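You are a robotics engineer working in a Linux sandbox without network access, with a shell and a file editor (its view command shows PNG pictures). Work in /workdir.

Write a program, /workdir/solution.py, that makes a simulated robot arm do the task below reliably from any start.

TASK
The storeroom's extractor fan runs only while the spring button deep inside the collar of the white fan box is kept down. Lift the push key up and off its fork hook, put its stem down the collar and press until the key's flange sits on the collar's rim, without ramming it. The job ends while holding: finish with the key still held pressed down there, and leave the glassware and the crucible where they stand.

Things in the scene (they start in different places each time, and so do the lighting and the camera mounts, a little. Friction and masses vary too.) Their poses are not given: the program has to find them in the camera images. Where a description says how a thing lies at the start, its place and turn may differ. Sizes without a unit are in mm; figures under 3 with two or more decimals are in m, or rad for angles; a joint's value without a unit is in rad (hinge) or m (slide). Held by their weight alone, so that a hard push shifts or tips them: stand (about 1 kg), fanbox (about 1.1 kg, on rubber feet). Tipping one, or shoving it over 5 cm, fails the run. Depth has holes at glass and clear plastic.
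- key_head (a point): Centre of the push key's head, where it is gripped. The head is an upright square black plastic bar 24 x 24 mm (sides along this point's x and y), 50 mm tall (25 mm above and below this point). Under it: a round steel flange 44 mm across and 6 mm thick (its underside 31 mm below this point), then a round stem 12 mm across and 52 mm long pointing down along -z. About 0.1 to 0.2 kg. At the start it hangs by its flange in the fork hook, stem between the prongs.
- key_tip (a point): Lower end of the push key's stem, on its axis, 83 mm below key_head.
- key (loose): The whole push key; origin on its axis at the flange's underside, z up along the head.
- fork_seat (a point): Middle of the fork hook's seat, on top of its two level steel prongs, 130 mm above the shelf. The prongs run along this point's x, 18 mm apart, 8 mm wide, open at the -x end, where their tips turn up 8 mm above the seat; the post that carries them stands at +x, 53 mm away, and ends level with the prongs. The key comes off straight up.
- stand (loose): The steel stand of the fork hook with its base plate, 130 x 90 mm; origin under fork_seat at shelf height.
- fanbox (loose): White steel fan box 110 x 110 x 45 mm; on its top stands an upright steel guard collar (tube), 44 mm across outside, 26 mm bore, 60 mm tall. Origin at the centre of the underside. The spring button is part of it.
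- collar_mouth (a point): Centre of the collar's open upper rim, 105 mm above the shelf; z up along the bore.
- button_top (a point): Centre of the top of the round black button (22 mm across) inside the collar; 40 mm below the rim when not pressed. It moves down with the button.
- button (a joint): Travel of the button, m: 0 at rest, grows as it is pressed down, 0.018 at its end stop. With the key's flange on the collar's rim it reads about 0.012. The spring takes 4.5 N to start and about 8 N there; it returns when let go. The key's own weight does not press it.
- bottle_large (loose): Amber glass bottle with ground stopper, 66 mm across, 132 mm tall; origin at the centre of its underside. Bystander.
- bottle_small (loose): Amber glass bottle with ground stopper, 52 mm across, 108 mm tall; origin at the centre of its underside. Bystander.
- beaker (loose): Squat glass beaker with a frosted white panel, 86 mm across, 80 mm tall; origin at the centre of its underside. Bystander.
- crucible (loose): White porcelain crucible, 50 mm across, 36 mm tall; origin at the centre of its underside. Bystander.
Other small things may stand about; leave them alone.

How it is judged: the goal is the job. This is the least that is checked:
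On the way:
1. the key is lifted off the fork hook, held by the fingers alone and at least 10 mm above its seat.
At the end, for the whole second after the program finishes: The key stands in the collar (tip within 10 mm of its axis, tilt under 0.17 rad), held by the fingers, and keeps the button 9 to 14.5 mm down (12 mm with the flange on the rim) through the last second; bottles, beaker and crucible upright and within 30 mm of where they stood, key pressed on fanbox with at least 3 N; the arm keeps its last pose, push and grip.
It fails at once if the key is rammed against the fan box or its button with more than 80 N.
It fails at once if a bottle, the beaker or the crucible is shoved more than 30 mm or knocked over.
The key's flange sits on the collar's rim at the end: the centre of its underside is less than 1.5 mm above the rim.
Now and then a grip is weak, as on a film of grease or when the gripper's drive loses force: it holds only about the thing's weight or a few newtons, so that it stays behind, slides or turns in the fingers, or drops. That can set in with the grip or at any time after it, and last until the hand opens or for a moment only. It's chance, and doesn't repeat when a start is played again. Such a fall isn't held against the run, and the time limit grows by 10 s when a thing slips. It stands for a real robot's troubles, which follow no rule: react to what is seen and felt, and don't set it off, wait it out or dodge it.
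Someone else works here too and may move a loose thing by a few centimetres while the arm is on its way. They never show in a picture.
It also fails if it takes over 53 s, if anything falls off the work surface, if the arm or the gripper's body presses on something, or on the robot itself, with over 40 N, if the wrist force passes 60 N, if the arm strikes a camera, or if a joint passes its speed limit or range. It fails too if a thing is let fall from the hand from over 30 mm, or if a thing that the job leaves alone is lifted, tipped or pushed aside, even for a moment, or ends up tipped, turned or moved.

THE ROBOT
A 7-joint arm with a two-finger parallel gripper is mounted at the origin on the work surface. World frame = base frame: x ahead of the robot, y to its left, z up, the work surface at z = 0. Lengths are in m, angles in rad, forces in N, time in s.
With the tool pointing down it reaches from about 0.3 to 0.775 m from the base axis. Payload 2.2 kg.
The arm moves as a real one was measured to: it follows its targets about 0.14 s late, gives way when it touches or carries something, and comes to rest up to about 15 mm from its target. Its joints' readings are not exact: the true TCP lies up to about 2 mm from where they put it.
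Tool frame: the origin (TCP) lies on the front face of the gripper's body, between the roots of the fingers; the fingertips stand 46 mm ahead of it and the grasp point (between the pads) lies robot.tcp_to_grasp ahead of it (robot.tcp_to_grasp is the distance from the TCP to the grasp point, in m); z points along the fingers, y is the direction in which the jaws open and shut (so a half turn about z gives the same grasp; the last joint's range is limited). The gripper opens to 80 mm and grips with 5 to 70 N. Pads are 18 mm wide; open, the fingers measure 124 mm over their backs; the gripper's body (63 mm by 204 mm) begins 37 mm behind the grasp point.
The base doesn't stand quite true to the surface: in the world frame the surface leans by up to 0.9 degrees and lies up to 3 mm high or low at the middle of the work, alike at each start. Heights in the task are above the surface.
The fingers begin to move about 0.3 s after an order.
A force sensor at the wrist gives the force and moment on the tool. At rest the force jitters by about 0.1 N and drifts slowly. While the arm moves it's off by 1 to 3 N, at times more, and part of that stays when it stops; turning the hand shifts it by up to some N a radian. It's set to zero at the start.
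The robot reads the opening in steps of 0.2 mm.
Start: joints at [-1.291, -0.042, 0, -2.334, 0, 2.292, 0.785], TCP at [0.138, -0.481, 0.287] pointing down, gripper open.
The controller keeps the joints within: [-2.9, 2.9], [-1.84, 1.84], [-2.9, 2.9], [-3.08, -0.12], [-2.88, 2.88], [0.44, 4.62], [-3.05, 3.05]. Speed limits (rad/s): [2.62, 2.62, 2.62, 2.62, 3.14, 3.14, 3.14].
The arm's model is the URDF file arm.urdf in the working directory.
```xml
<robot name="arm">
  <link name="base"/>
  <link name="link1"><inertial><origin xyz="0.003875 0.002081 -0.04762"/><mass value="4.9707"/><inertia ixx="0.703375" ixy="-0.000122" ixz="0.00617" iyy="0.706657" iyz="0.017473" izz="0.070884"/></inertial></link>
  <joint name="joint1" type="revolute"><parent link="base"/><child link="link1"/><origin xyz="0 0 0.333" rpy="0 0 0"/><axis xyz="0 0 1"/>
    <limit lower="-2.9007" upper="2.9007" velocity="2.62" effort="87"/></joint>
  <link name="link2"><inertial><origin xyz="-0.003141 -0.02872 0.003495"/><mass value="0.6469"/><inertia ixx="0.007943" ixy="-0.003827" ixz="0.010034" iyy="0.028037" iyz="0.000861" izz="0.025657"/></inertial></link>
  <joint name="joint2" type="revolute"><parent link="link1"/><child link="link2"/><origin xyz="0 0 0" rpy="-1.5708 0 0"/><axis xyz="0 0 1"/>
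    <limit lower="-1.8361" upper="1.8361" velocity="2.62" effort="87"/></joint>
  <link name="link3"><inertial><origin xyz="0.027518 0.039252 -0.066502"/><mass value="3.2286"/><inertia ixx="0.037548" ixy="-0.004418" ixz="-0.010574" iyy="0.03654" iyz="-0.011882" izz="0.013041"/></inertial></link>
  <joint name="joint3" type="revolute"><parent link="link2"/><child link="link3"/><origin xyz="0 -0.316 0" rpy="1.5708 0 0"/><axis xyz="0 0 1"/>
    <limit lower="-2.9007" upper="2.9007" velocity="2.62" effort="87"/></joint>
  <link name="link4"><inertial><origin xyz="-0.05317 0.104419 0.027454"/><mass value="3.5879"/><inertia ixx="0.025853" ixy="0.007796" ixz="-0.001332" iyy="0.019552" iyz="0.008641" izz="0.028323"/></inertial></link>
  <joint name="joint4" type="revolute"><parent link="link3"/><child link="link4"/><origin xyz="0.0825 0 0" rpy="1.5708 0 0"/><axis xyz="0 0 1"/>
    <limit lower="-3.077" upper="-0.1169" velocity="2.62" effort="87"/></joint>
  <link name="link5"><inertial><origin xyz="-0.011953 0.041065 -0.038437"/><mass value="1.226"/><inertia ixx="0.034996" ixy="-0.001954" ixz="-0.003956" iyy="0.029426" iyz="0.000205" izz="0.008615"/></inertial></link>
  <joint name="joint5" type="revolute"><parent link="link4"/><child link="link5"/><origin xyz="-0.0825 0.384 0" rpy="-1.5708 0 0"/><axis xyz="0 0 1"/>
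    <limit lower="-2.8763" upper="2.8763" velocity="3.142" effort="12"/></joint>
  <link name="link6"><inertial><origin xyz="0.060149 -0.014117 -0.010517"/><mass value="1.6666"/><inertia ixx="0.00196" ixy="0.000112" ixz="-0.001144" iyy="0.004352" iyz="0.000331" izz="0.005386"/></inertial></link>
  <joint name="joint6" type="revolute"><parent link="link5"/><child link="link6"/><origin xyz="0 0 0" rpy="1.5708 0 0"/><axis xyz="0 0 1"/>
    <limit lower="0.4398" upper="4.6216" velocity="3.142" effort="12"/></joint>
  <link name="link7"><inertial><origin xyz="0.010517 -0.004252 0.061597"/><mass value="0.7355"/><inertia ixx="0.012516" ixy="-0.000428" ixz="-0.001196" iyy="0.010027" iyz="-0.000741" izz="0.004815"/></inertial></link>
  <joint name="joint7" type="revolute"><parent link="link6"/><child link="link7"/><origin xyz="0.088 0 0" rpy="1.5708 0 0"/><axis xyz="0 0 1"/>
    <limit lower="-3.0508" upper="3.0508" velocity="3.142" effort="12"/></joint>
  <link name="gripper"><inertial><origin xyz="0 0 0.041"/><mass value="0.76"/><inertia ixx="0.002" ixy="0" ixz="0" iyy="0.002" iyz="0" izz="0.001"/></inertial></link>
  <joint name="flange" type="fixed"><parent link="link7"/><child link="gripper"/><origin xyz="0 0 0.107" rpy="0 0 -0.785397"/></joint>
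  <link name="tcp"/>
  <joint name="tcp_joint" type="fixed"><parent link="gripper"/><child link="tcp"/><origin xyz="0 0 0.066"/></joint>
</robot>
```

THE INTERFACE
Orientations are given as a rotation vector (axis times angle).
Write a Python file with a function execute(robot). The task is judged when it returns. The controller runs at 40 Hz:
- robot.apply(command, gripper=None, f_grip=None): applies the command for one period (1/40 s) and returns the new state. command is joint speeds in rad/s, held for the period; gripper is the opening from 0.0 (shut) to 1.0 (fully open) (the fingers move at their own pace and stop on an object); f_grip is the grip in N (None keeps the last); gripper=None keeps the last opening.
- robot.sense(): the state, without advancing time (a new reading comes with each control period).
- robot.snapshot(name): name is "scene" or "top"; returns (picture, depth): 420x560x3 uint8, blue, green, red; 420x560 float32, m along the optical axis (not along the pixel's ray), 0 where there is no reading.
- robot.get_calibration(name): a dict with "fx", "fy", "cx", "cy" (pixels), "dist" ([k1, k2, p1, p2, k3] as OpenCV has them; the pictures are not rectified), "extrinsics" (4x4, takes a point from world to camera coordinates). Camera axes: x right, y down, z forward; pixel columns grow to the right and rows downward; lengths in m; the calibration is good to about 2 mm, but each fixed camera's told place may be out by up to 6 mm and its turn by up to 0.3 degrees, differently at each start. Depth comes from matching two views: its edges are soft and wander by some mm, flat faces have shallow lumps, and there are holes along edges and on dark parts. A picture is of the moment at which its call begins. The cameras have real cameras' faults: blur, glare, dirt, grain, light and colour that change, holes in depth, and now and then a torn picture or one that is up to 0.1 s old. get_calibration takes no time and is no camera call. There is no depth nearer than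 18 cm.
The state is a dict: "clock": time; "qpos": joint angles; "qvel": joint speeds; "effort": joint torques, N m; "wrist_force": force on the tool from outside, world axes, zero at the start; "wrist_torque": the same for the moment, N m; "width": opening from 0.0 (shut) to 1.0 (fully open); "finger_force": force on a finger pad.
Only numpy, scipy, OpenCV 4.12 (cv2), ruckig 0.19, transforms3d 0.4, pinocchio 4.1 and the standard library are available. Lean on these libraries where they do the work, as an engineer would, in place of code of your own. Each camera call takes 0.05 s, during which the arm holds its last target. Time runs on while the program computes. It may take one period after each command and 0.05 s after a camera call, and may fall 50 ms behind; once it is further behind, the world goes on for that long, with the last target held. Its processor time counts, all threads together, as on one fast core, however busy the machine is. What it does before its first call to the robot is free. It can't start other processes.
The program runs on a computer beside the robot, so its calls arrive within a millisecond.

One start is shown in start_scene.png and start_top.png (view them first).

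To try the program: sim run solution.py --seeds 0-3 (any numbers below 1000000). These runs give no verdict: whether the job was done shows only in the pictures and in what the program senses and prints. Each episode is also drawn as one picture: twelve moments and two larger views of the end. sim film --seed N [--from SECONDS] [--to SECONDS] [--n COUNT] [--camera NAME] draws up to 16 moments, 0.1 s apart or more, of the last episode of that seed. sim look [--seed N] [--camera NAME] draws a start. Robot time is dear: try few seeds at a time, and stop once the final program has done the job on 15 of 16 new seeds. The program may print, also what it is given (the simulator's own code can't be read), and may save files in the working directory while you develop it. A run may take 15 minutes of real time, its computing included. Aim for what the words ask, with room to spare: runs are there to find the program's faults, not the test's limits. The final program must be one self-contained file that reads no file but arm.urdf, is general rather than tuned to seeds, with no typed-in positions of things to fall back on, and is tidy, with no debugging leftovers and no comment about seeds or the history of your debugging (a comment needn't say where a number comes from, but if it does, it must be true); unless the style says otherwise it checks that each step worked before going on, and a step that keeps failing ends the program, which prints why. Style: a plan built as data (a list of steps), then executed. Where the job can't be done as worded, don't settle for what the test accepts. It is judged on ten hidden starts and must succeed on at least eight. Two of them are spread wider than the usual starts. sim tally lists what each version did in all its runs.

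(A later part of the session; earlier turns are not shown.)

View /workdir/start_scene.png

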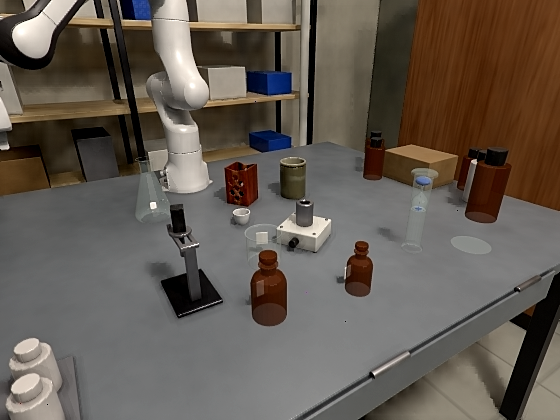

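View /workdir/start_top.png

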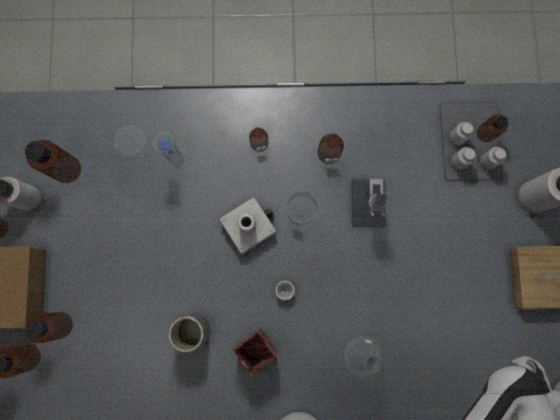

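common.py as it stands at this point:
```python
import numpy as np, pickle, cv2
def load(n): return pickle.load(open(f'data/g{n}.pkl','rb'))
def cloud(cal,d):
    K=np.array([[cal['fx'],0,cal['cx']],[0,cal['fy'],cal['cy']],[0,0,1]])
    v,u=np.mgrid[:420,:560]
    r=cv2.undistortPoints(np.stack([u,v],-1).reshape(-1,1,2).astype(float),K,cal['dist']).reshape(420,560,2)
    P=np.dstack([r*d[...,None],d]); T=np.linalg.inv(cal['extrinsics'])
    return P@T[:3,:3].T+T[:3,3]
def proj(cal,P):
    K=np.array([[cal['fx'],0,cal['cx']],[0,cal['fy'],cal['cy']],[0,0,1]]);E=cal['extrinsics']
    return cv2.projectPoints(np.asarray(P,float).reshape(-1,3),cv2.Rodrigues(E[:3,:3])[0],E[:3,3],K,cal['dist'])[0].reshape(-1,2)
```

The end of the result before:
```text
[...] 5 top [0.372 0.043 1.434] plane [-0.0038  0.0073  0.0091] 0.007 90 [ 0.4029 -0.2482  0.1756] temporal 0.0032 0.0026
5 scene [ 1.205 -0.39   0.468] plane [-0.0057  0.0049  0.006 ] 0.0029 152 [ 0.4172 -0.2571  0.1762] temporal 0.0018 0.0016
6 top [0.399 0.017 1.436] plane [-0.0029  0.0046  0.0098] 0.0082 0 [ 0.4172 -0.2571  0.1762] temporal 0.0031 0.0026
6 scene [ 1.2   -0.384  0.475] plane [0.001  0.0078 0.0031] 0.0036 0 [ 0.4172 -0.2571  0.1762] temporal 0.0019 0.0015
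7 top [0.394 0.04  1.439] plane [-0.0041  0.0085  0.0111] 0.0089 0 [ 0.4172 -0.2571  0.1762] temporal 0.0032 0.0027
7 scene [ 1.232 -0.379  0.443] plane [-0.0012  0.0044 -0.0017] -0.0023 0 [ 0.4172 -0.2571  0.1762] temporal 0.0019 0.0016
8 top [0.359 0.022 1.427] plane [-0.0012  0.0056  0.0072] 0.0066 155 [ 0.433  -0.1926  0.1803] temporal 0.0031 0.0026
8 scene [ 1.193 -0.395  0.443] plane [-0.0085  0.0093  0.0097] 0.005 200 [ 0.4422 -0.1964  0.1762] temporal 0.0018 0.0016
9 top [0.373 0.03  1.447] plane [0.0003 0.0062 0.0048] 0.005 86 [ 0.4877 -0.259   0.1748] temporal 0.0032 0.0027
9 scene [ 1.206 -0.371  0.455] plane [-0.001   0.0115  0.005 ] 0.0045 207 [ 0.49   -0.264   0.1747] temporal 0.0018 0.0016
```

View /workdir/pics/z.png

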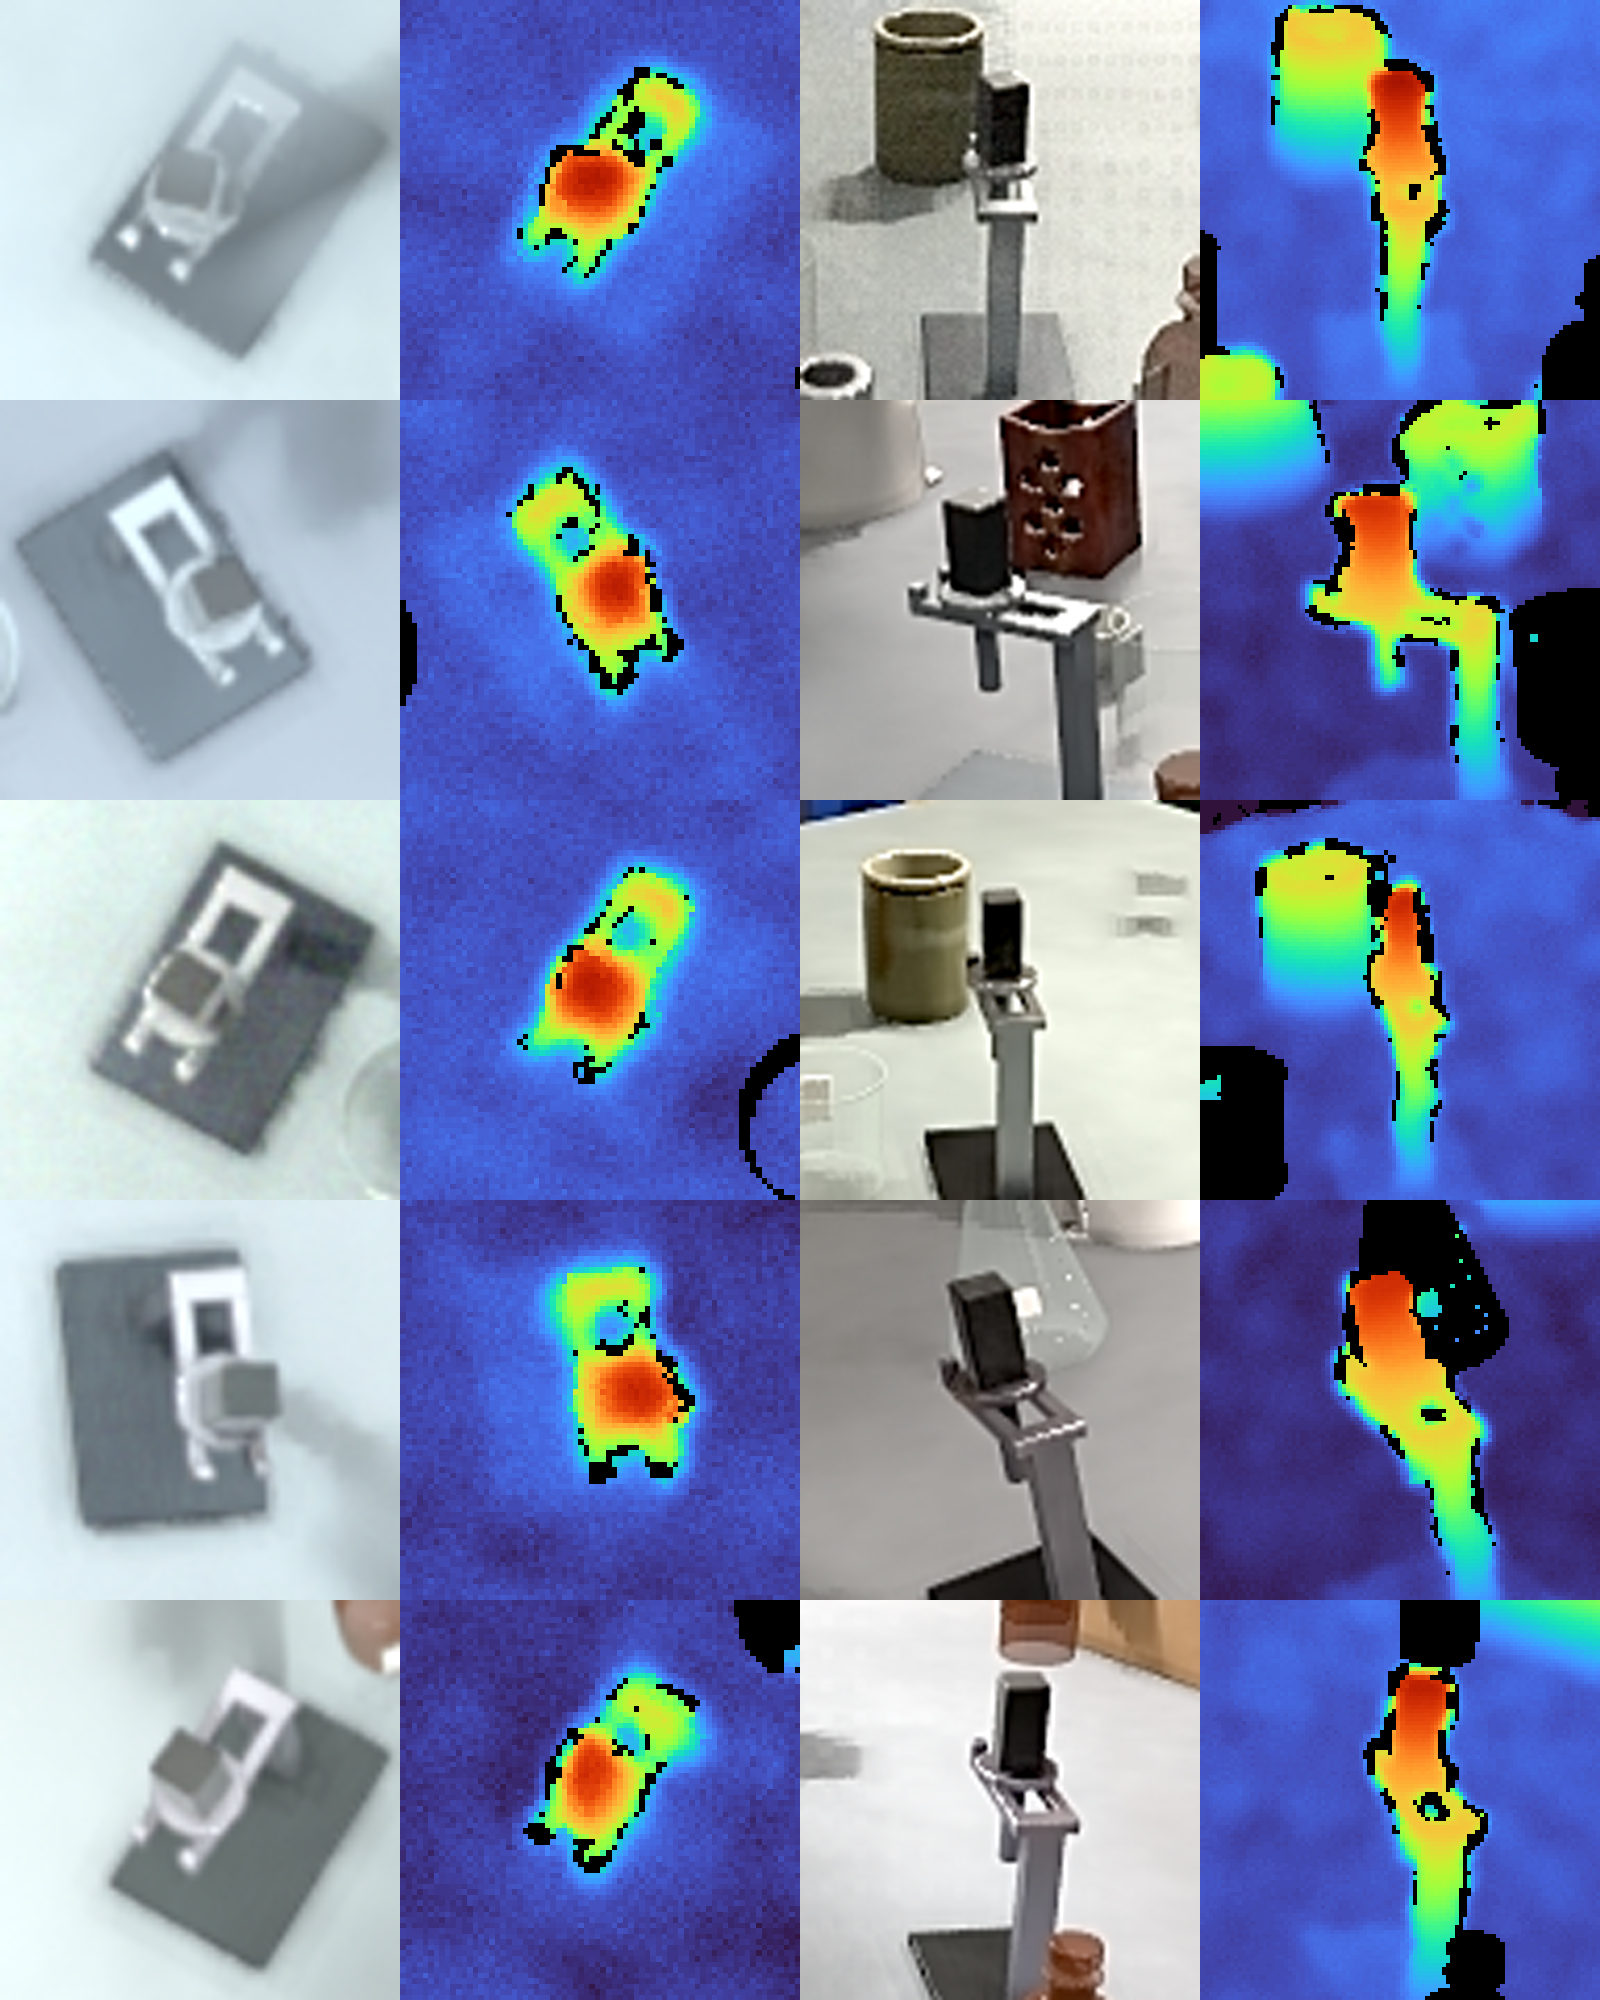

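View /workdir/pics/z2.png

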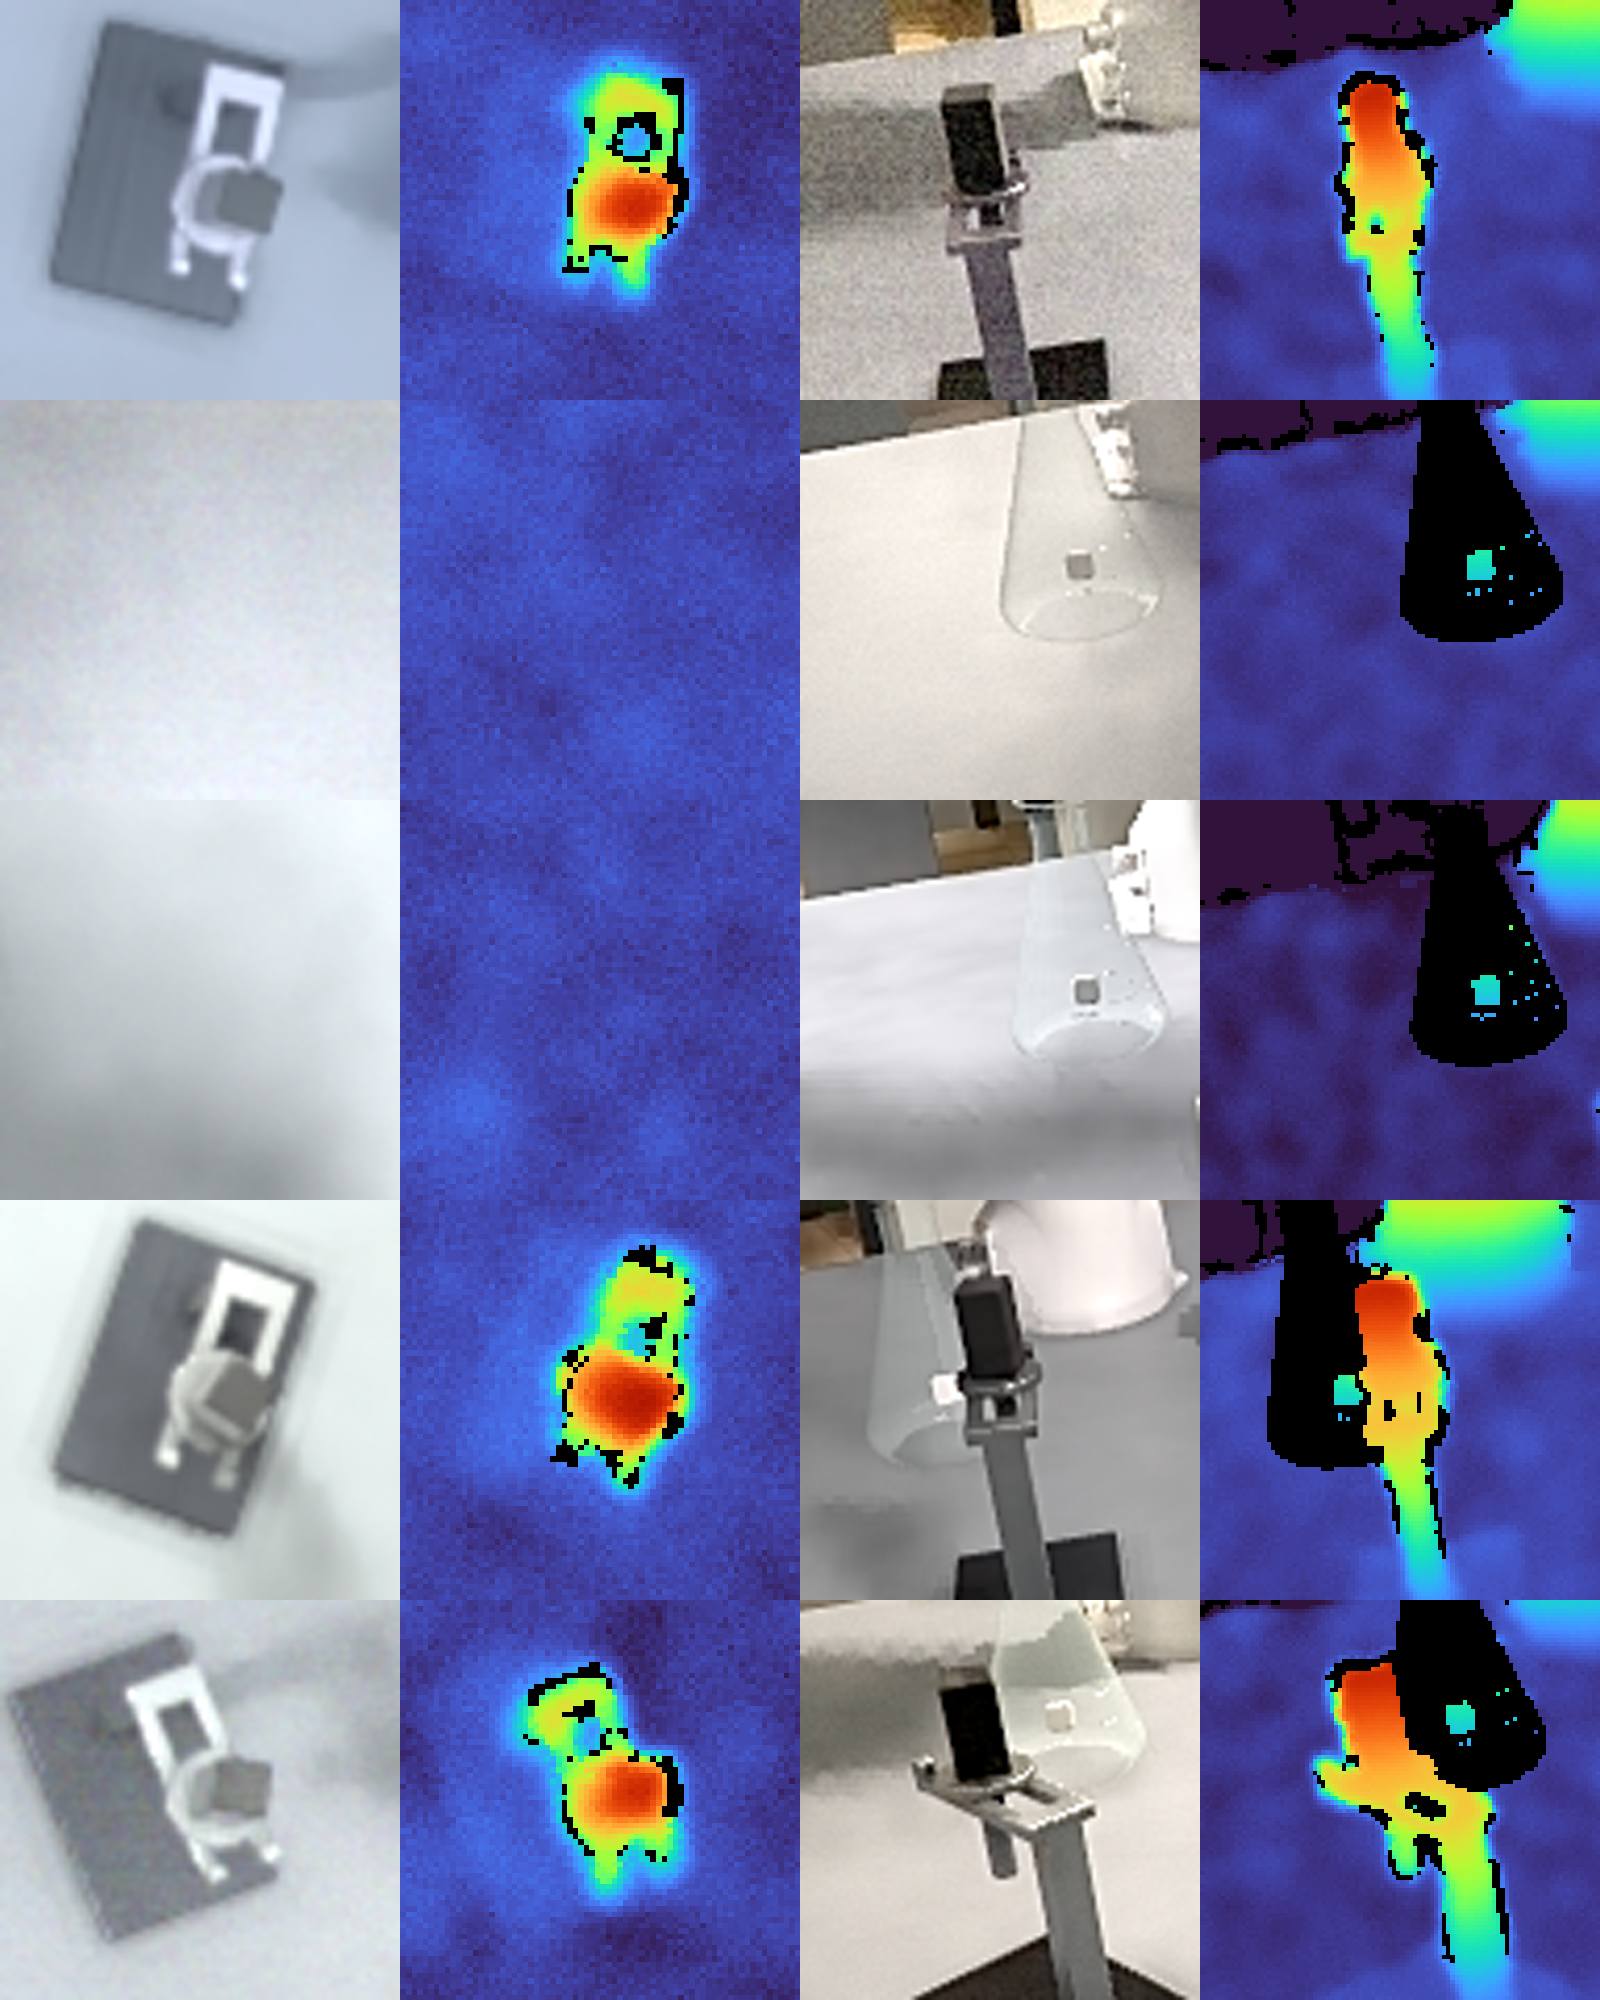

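```bash
cd /workdir; cat > probe.py <<'E'
import numpy as np, pickle, os, cv2, pinocchio as pin
from scipy.spatial.transform import Rotation as Rot
m=pin.buildModelFromUrdf('arm.urdf');d=m.createData();F=m.getFrameId('tcp');DT=.025
def fk(q):
    pin.framesForwardKinematics(m,d,q);return d.oMf[F].translation.copy(),d.oMf[F].rotation.copy()
def down(y): return Rot.from_euler('z',y).as_matrix()@np.diag([1,-1,-1.])
def ik(q,p,R):
    q=q.copy()
    for _ in range(4):
        a,b=fk(q);J=pin.computeFrameJacobian(m,d,q,F,pin.LOCAL_WORLD_ALIGNED);Ji=np.linalg.pinv(J)
        n=np.zeros(7);n[2]=-.05*q[2]
        q+=Ji@np.r_[p-a,pin.log3(R@b.T)]+n-Ji@J@n
    return q
def cloud(cal,d):
    K=np.array([[cal['fx'],0,cal['cx']],[0,cal['fy'],cal['cy']],[0,0,1]])
    v,u=np.mgrid[:420,:560]
    r=cv2.undistortPoints(np.stack([u,v],-1).reshape(-1,1,2).astype(float),K,cal['dist']).reshape(420,560,2)
    P=np.dstack([r*d[...,None],d]); T=np.linalg.inv(cal['extrinsics'])
    return P@T[:3,:3].T+T[:3,3]
def execute(robot):
    s=robot.sense();S={'q':s['qpos'].copy()};S['p'],R=fk(S['q']);S['y']=np.arctan2(R[1,0],R[0,0]);log=[];out={'shots':[]}
    for c in ('scene','top'): out[c+'_cal']=robot.get_calibration(c)
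    def shot(tag):
        o={c:[robot.snapshot(c) for _ in range(3)] for c in('scene','top')};o['state']=robot.sense();o['tag']=tag;out['shots'].append(o)
        a,b=fk(o['state']['qpos']);print(tag,'err',((a-S['p'])*1e3).round(1),(pin.log3(b@down(S['y']).T)).round(4),(o['state']['qpos']-S['q']).round(4),o['state']['wrist_force'].round(2));return o
    def go(p,y,T,g=None,hold=.6):
        p0,y0=S['p'],S['y'];p=np.array(p)
        for i in range(1,int((T+hold)/DT)+1):
            t=min(1,i*DT/T);k=t**3*(10-15*t+6*t*t);S['p']=p0+(p-p0)*k;S['y']=y0+(y-y0)*k
            q=ik(S['q'],S['p'],down(S['y']));s=robot.apply((q-S['q'])/DT,g,20);S['q']=q
            log.append(np.r_[s['clock'],S['p'],fk(s['qpos'])[0],s['wrist_force'],s['width'],s['finger_force'],q,s['qpos']])
    o=shot('start');dd=o['top'][0][1];P=cloud(out['top_cal'],dd)
    k=np.median(P[(dd>0)&(P[...,0]>.35)&(P[...,0]<.75)&(abs(P[...,1])<.36)&(P[...,2]>.17)&(P[...,2]<.21)],0);print(k,S['y'])
    go([*S['p'][:2],.33],S['y'],.6,hold=0)
    go([k[0],k[1],.33],0,2.2);shot('high')
    go([k[0],k[1],.27],0,.8);shot('open0')
    go([k[0],k[1],.27],-.5,.8);shot('open-.5')
    go([k[0],k[1],.27],-.5,.1,0.,1.2);shot('shut-.5')
    go([k[0],k[1],.27],1.,1.2);shot('shut1')
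    go([k[0]+.01,k[1],.27],1.,2);shot('x+')
    go([k[0],k[1],.27],1.,2);shot('x-')
    go([k[0],k[1]+.01,.27],1.,2);shot('y+')
    go([k[0],k[1]+.01,.28],1.,2);shot('z+')
    go([k[0],k[1]+.01,.27],1.,2);shot('z-')
    out['log']=np.array(log)
    pickle.dump(out,open('data/p%d.pkl'%sum(f[0]=='p' for f in os.listdir('data')),'wb'))
E
sim run probe.py --seeds 1-2
cat > v3.py <<'E'
from common import *
from probe import fk
rows=[]
for n in (0,1):
  g=pickle.load(open(f'data/p{n}.pkl','rb'))
  for cam in ('scene','top'):
    r1=[];r2=[]
    for o in g['shots'][2:6]:
        im=np.mean([s[0] for s in o[cam]],0).astype(np.uint8);d=o[cam][0][1];P=cloud(g[cam+'_cal'],d)
        p,R=fk(o['state']['qpos']);u,v=proj(g[cam+'_cal'],p-[0,0,.03])[0].astype(int);r=60
        h=cv2.applyColorMap(np.clip((d-(g[cam+'_cal']['extrinsics']@np.r_[p,1])[2]+.1)/.2*255,0,255).astype(np.uint8),cv2.COLORMAP_TURBO); h[d==0]=0
        r1.append(cv2.resize(im[v-r:v+r,u-r:u+r],(480,480),interpolation=cv2.INTER_CUBIC));r2.append(cv2.resize(h[v-r:v+r,u-r:u+r],(480,480),interpolation=cv2.INTER_NEAREST))
    rows+=[np.hstack(r1)]+([np.hstack(r2)] if cam=='scene' else [])
cv2.imwrite('pics/z.png',np.vstack(rows[:3]));cv2.imwrite('pics/z2.png',np.vstack(rows[3:]))
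E
python3 v3.py; python3 -c "import matplotlib"
```

View /workdir/pics/z.png

View /workdir/pics/z2.png

```text
seed 1: stopped at 25.50 s: the program stopped with an error, or used up its computing time (25.5 s)
  peaks (forces smoothed over 0.04 s; joint_speed as a share of its limit): {'wrist_N': 1.19, 'joint_speed': 0.71}
  printed:
    Traceback (most recent call last):
      File "/workdir/probe.py", line 46, in execute
        pickle.dump(out,open('data/p%d.pkl'%sum(f[0]=='p' for f in os.listdir('data')),'wb'))
        ~~~~~~~~~~~^^^^^^^^^^^^^^^^^^^^^^^^^^^^^^^^^^^^^^^^^^^^^^^^^^^^^^^^^^^^^^^^^^^^^^^^^^
    OSError: [Errno 27] File too large
    start err [-0. -0.  0.] [ 0.0008  0.0002 -0.    ] [-0. -0. -0.  0. -0.  0.  0.] [-0.12 -0.12 -0.03]
    [ 0.52903063 -0.0937396   0.18215317] -1.2909808960402887
    high err [-2.5  1.6 -4.1] [ 0.0095 -0.0105 -0.0154] [-0.0187 -0.0065  0.0186 -0.0213  0.0137  0.0235  0.0074] [ 1.19  4.81 -0.05]
    open0 err [ 0.4  1.1 -3.4] [ 0.0141  0.0116 -0.0163] [-0.0184  0.0105  0.0186  0.0075  0.0137 -0.0109  0.0072] [1.31 4.53 0.08]
    open-.5 err [ 0.3  0.2 -3.4] [0.0135 0.0115 0.0142] [-0.0116  0.0105  0.0102  0.0075  0.0136 -0.0108 -0.0248] [1.87 2.8  0.01]
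    shut-.5 err [ 0.3  0.2 -3.4] [0.0135 0.0115 0.0142] [-0.0111  0.0105  0.0098  0.0075  0.0137 -0.0108 -0.0248] [1.59 2.81 0.07]
    shut1 err [ 0.5  0.2 -3.3] [ 0.0131  0.0106 -0.017 ] [-0.0104  0.0105  0.009   0.0075  0.0138 -0.0097  0.0063] [-1.32  6.88  0.04]
    x+ err [-5.8  0.8 -0.8] [ 0.0118  0.0027 -0.0147] [-0.012  -0.013   0.0098 -0.0187  0.0137  0.0011  0.0032] [-1.52  7.17  0.21]
    x- err [ 3.3  0.9 -1.9] [ 0.0122  0.0051 -0.0147] [-0.0089  0.0135  0.0098  0.0142  0.0137 -0.0078  0.0064] [-1.73  7.01 -0.1 ]
    y+ err [ 3.6 -1.6 -2.9] [ 0.0125  0.0074 -0.0009] [-0.0134  0.0179  0.0097  0.0178  0.0137 -0.0092 -0.012 ] [-1.35  6.73  0.09]
    z+ err [ 4.1 -1.6 -8.9] [ 0.0112  0.0001 -0.0008] [-0.0134  0.0259  0.0098  0.0086  0.0137  0.0153 -0.012 ] [-1.56  7.17  0.23]
    z- err [ 2.2 -1.3 -1.2] [ 0.0121  0.0054 -0.0008] [-0.0134  0.0105  0.0098  0.0124  0.0137 -0.0092 -0.012 ] [-1.51  6.99  0.01]
seed 2: stopped at 25.50 s: the program stopped with an error, or used up its computing time (25.5 s)
  peaks (forces smoothed over 0.04 s; joint_speed as a share of its limit): {'wrist_N': 1.64, 'joint_speed': 0.71}
  printed:
    Traceback (most recent call last):
      File "/workdir/probe.py", line 46, in execute
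        pickle.dump(out,open('data/p%d.pkl'%sum(f[0]=='p' for f in os.listdir('data')),'wb'))
        ~~~~~~~~~~~^^^^^^^^^^^^^^^^^^^^^^^^^^^^^^^^^^^^^^^^^^^^^^^^^^^^^^^^^^^^^^^^^^^^^^^^^^
    OSError: [Errno 27] File too large
    start err [-0. -0.  0.] [0.0008 0.0002 0.    ] [-0. -0.  0. -0.  0.  0. -0.] [ 0.07 -0.14 -0.04]
    [0.54345443 0.15272648 0.18415481] -1.2909776907692088
    high err [-1.9  0.2 -5.1] [ 0.0176 -0.0022 -0.0169] [-0.0195 -0.0022  0.0179 -0.0185  0.0179  0.0231  0.0052] [-0.18  1.5   0.31]
    open0 err [-0.2  0.5 -3.5] [ 0.012  0.018 -0.018] [-0.0194  0.0099  0.0179  0.0069  0.0177 -0.0111  0.0047] [-0.19  1.62 -0.11]
    open-.5 err [ 0.  -0.3 -3.5] [0.0099 0.0172 0.0127] [-0.007   0.0099  0.0041  0.0069  0.0175 -0.0111 -0.0271] [0.15 1.02 0.01]
    shut-.5 err [ 0.  -0.3 -3.5] [0.0099 0.0172 0.0126] [-0.0062  0.0099  0.0032  0.0069  0.0177 -0.0111 -0.0271] [ 0.03  1.01 -0.07]
    shut1 err [ 0.1  0.1 -3.4] [ 0.0116  0.0168 -0.0184] [-0.0146  0.0099  0.0123  0.0069  0.018  -0.01    0.0042] [-1.5   1.94 -0.07]
    x+ err [-6.4  0.  -0.9] [ 0.0136  0.009  -0.017 ] [-0.0113 -0.0138  0.0119 -0.0205  0.0177  0.0017  0.006 ] [-1.55  1.83 -0.06]
    x- err [ 2.6  0.3 -1.8] [ 0.013   0.0112 -0.0161] [-0.015   0.0122  0.0119  0.0135  0.0177 -0.0085  0.0013] [-1.73  2.02  0.28]
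    y+ err [ 0.2 -1.2 -1.8] [ 0.0129  0.0113 -0.0006] [-0.0164  0.0047  0.0119  0.0031  0.0177 -0.0056 -0.0156] [-1.58  1.98 -0.04]
    z+ err [ 2.1 -0.6 -9.4] [ 0.0145  0.0059 -0.0004] [-0.0163  0.0191  0.0119 -0.0003  0.0177  0.0177 -0.0156] [-1.67  1.91 -0.06]
    z- err [ 1.5 -0.7 -0.2] [ 0.014   0.0076 -0.0004] [-0.0163  0.0047  0.0119  0.0069  0.0177 -0.0056 -0.0156] [-1.67  1.73  0.16]
seed 1 drawn, picture: /workdir/pics/film_12_1.png
seed 2 drawn, picture: /workdir/pics/film_12_2.png
2 run
Traceback (most recent call last):
  File "/workdir/v3.py", line 5, in <module>
    g=pickle.load(open(f'data/p{n}.pkl','rb'))
_pickle.UnpicklingError: pickle data was truncated
Traceback (most recent call last):
  File "<string>", line 1, in <module>
    import matplotlib
ModuleNotFoundError: No module named 'matplotlib'
```

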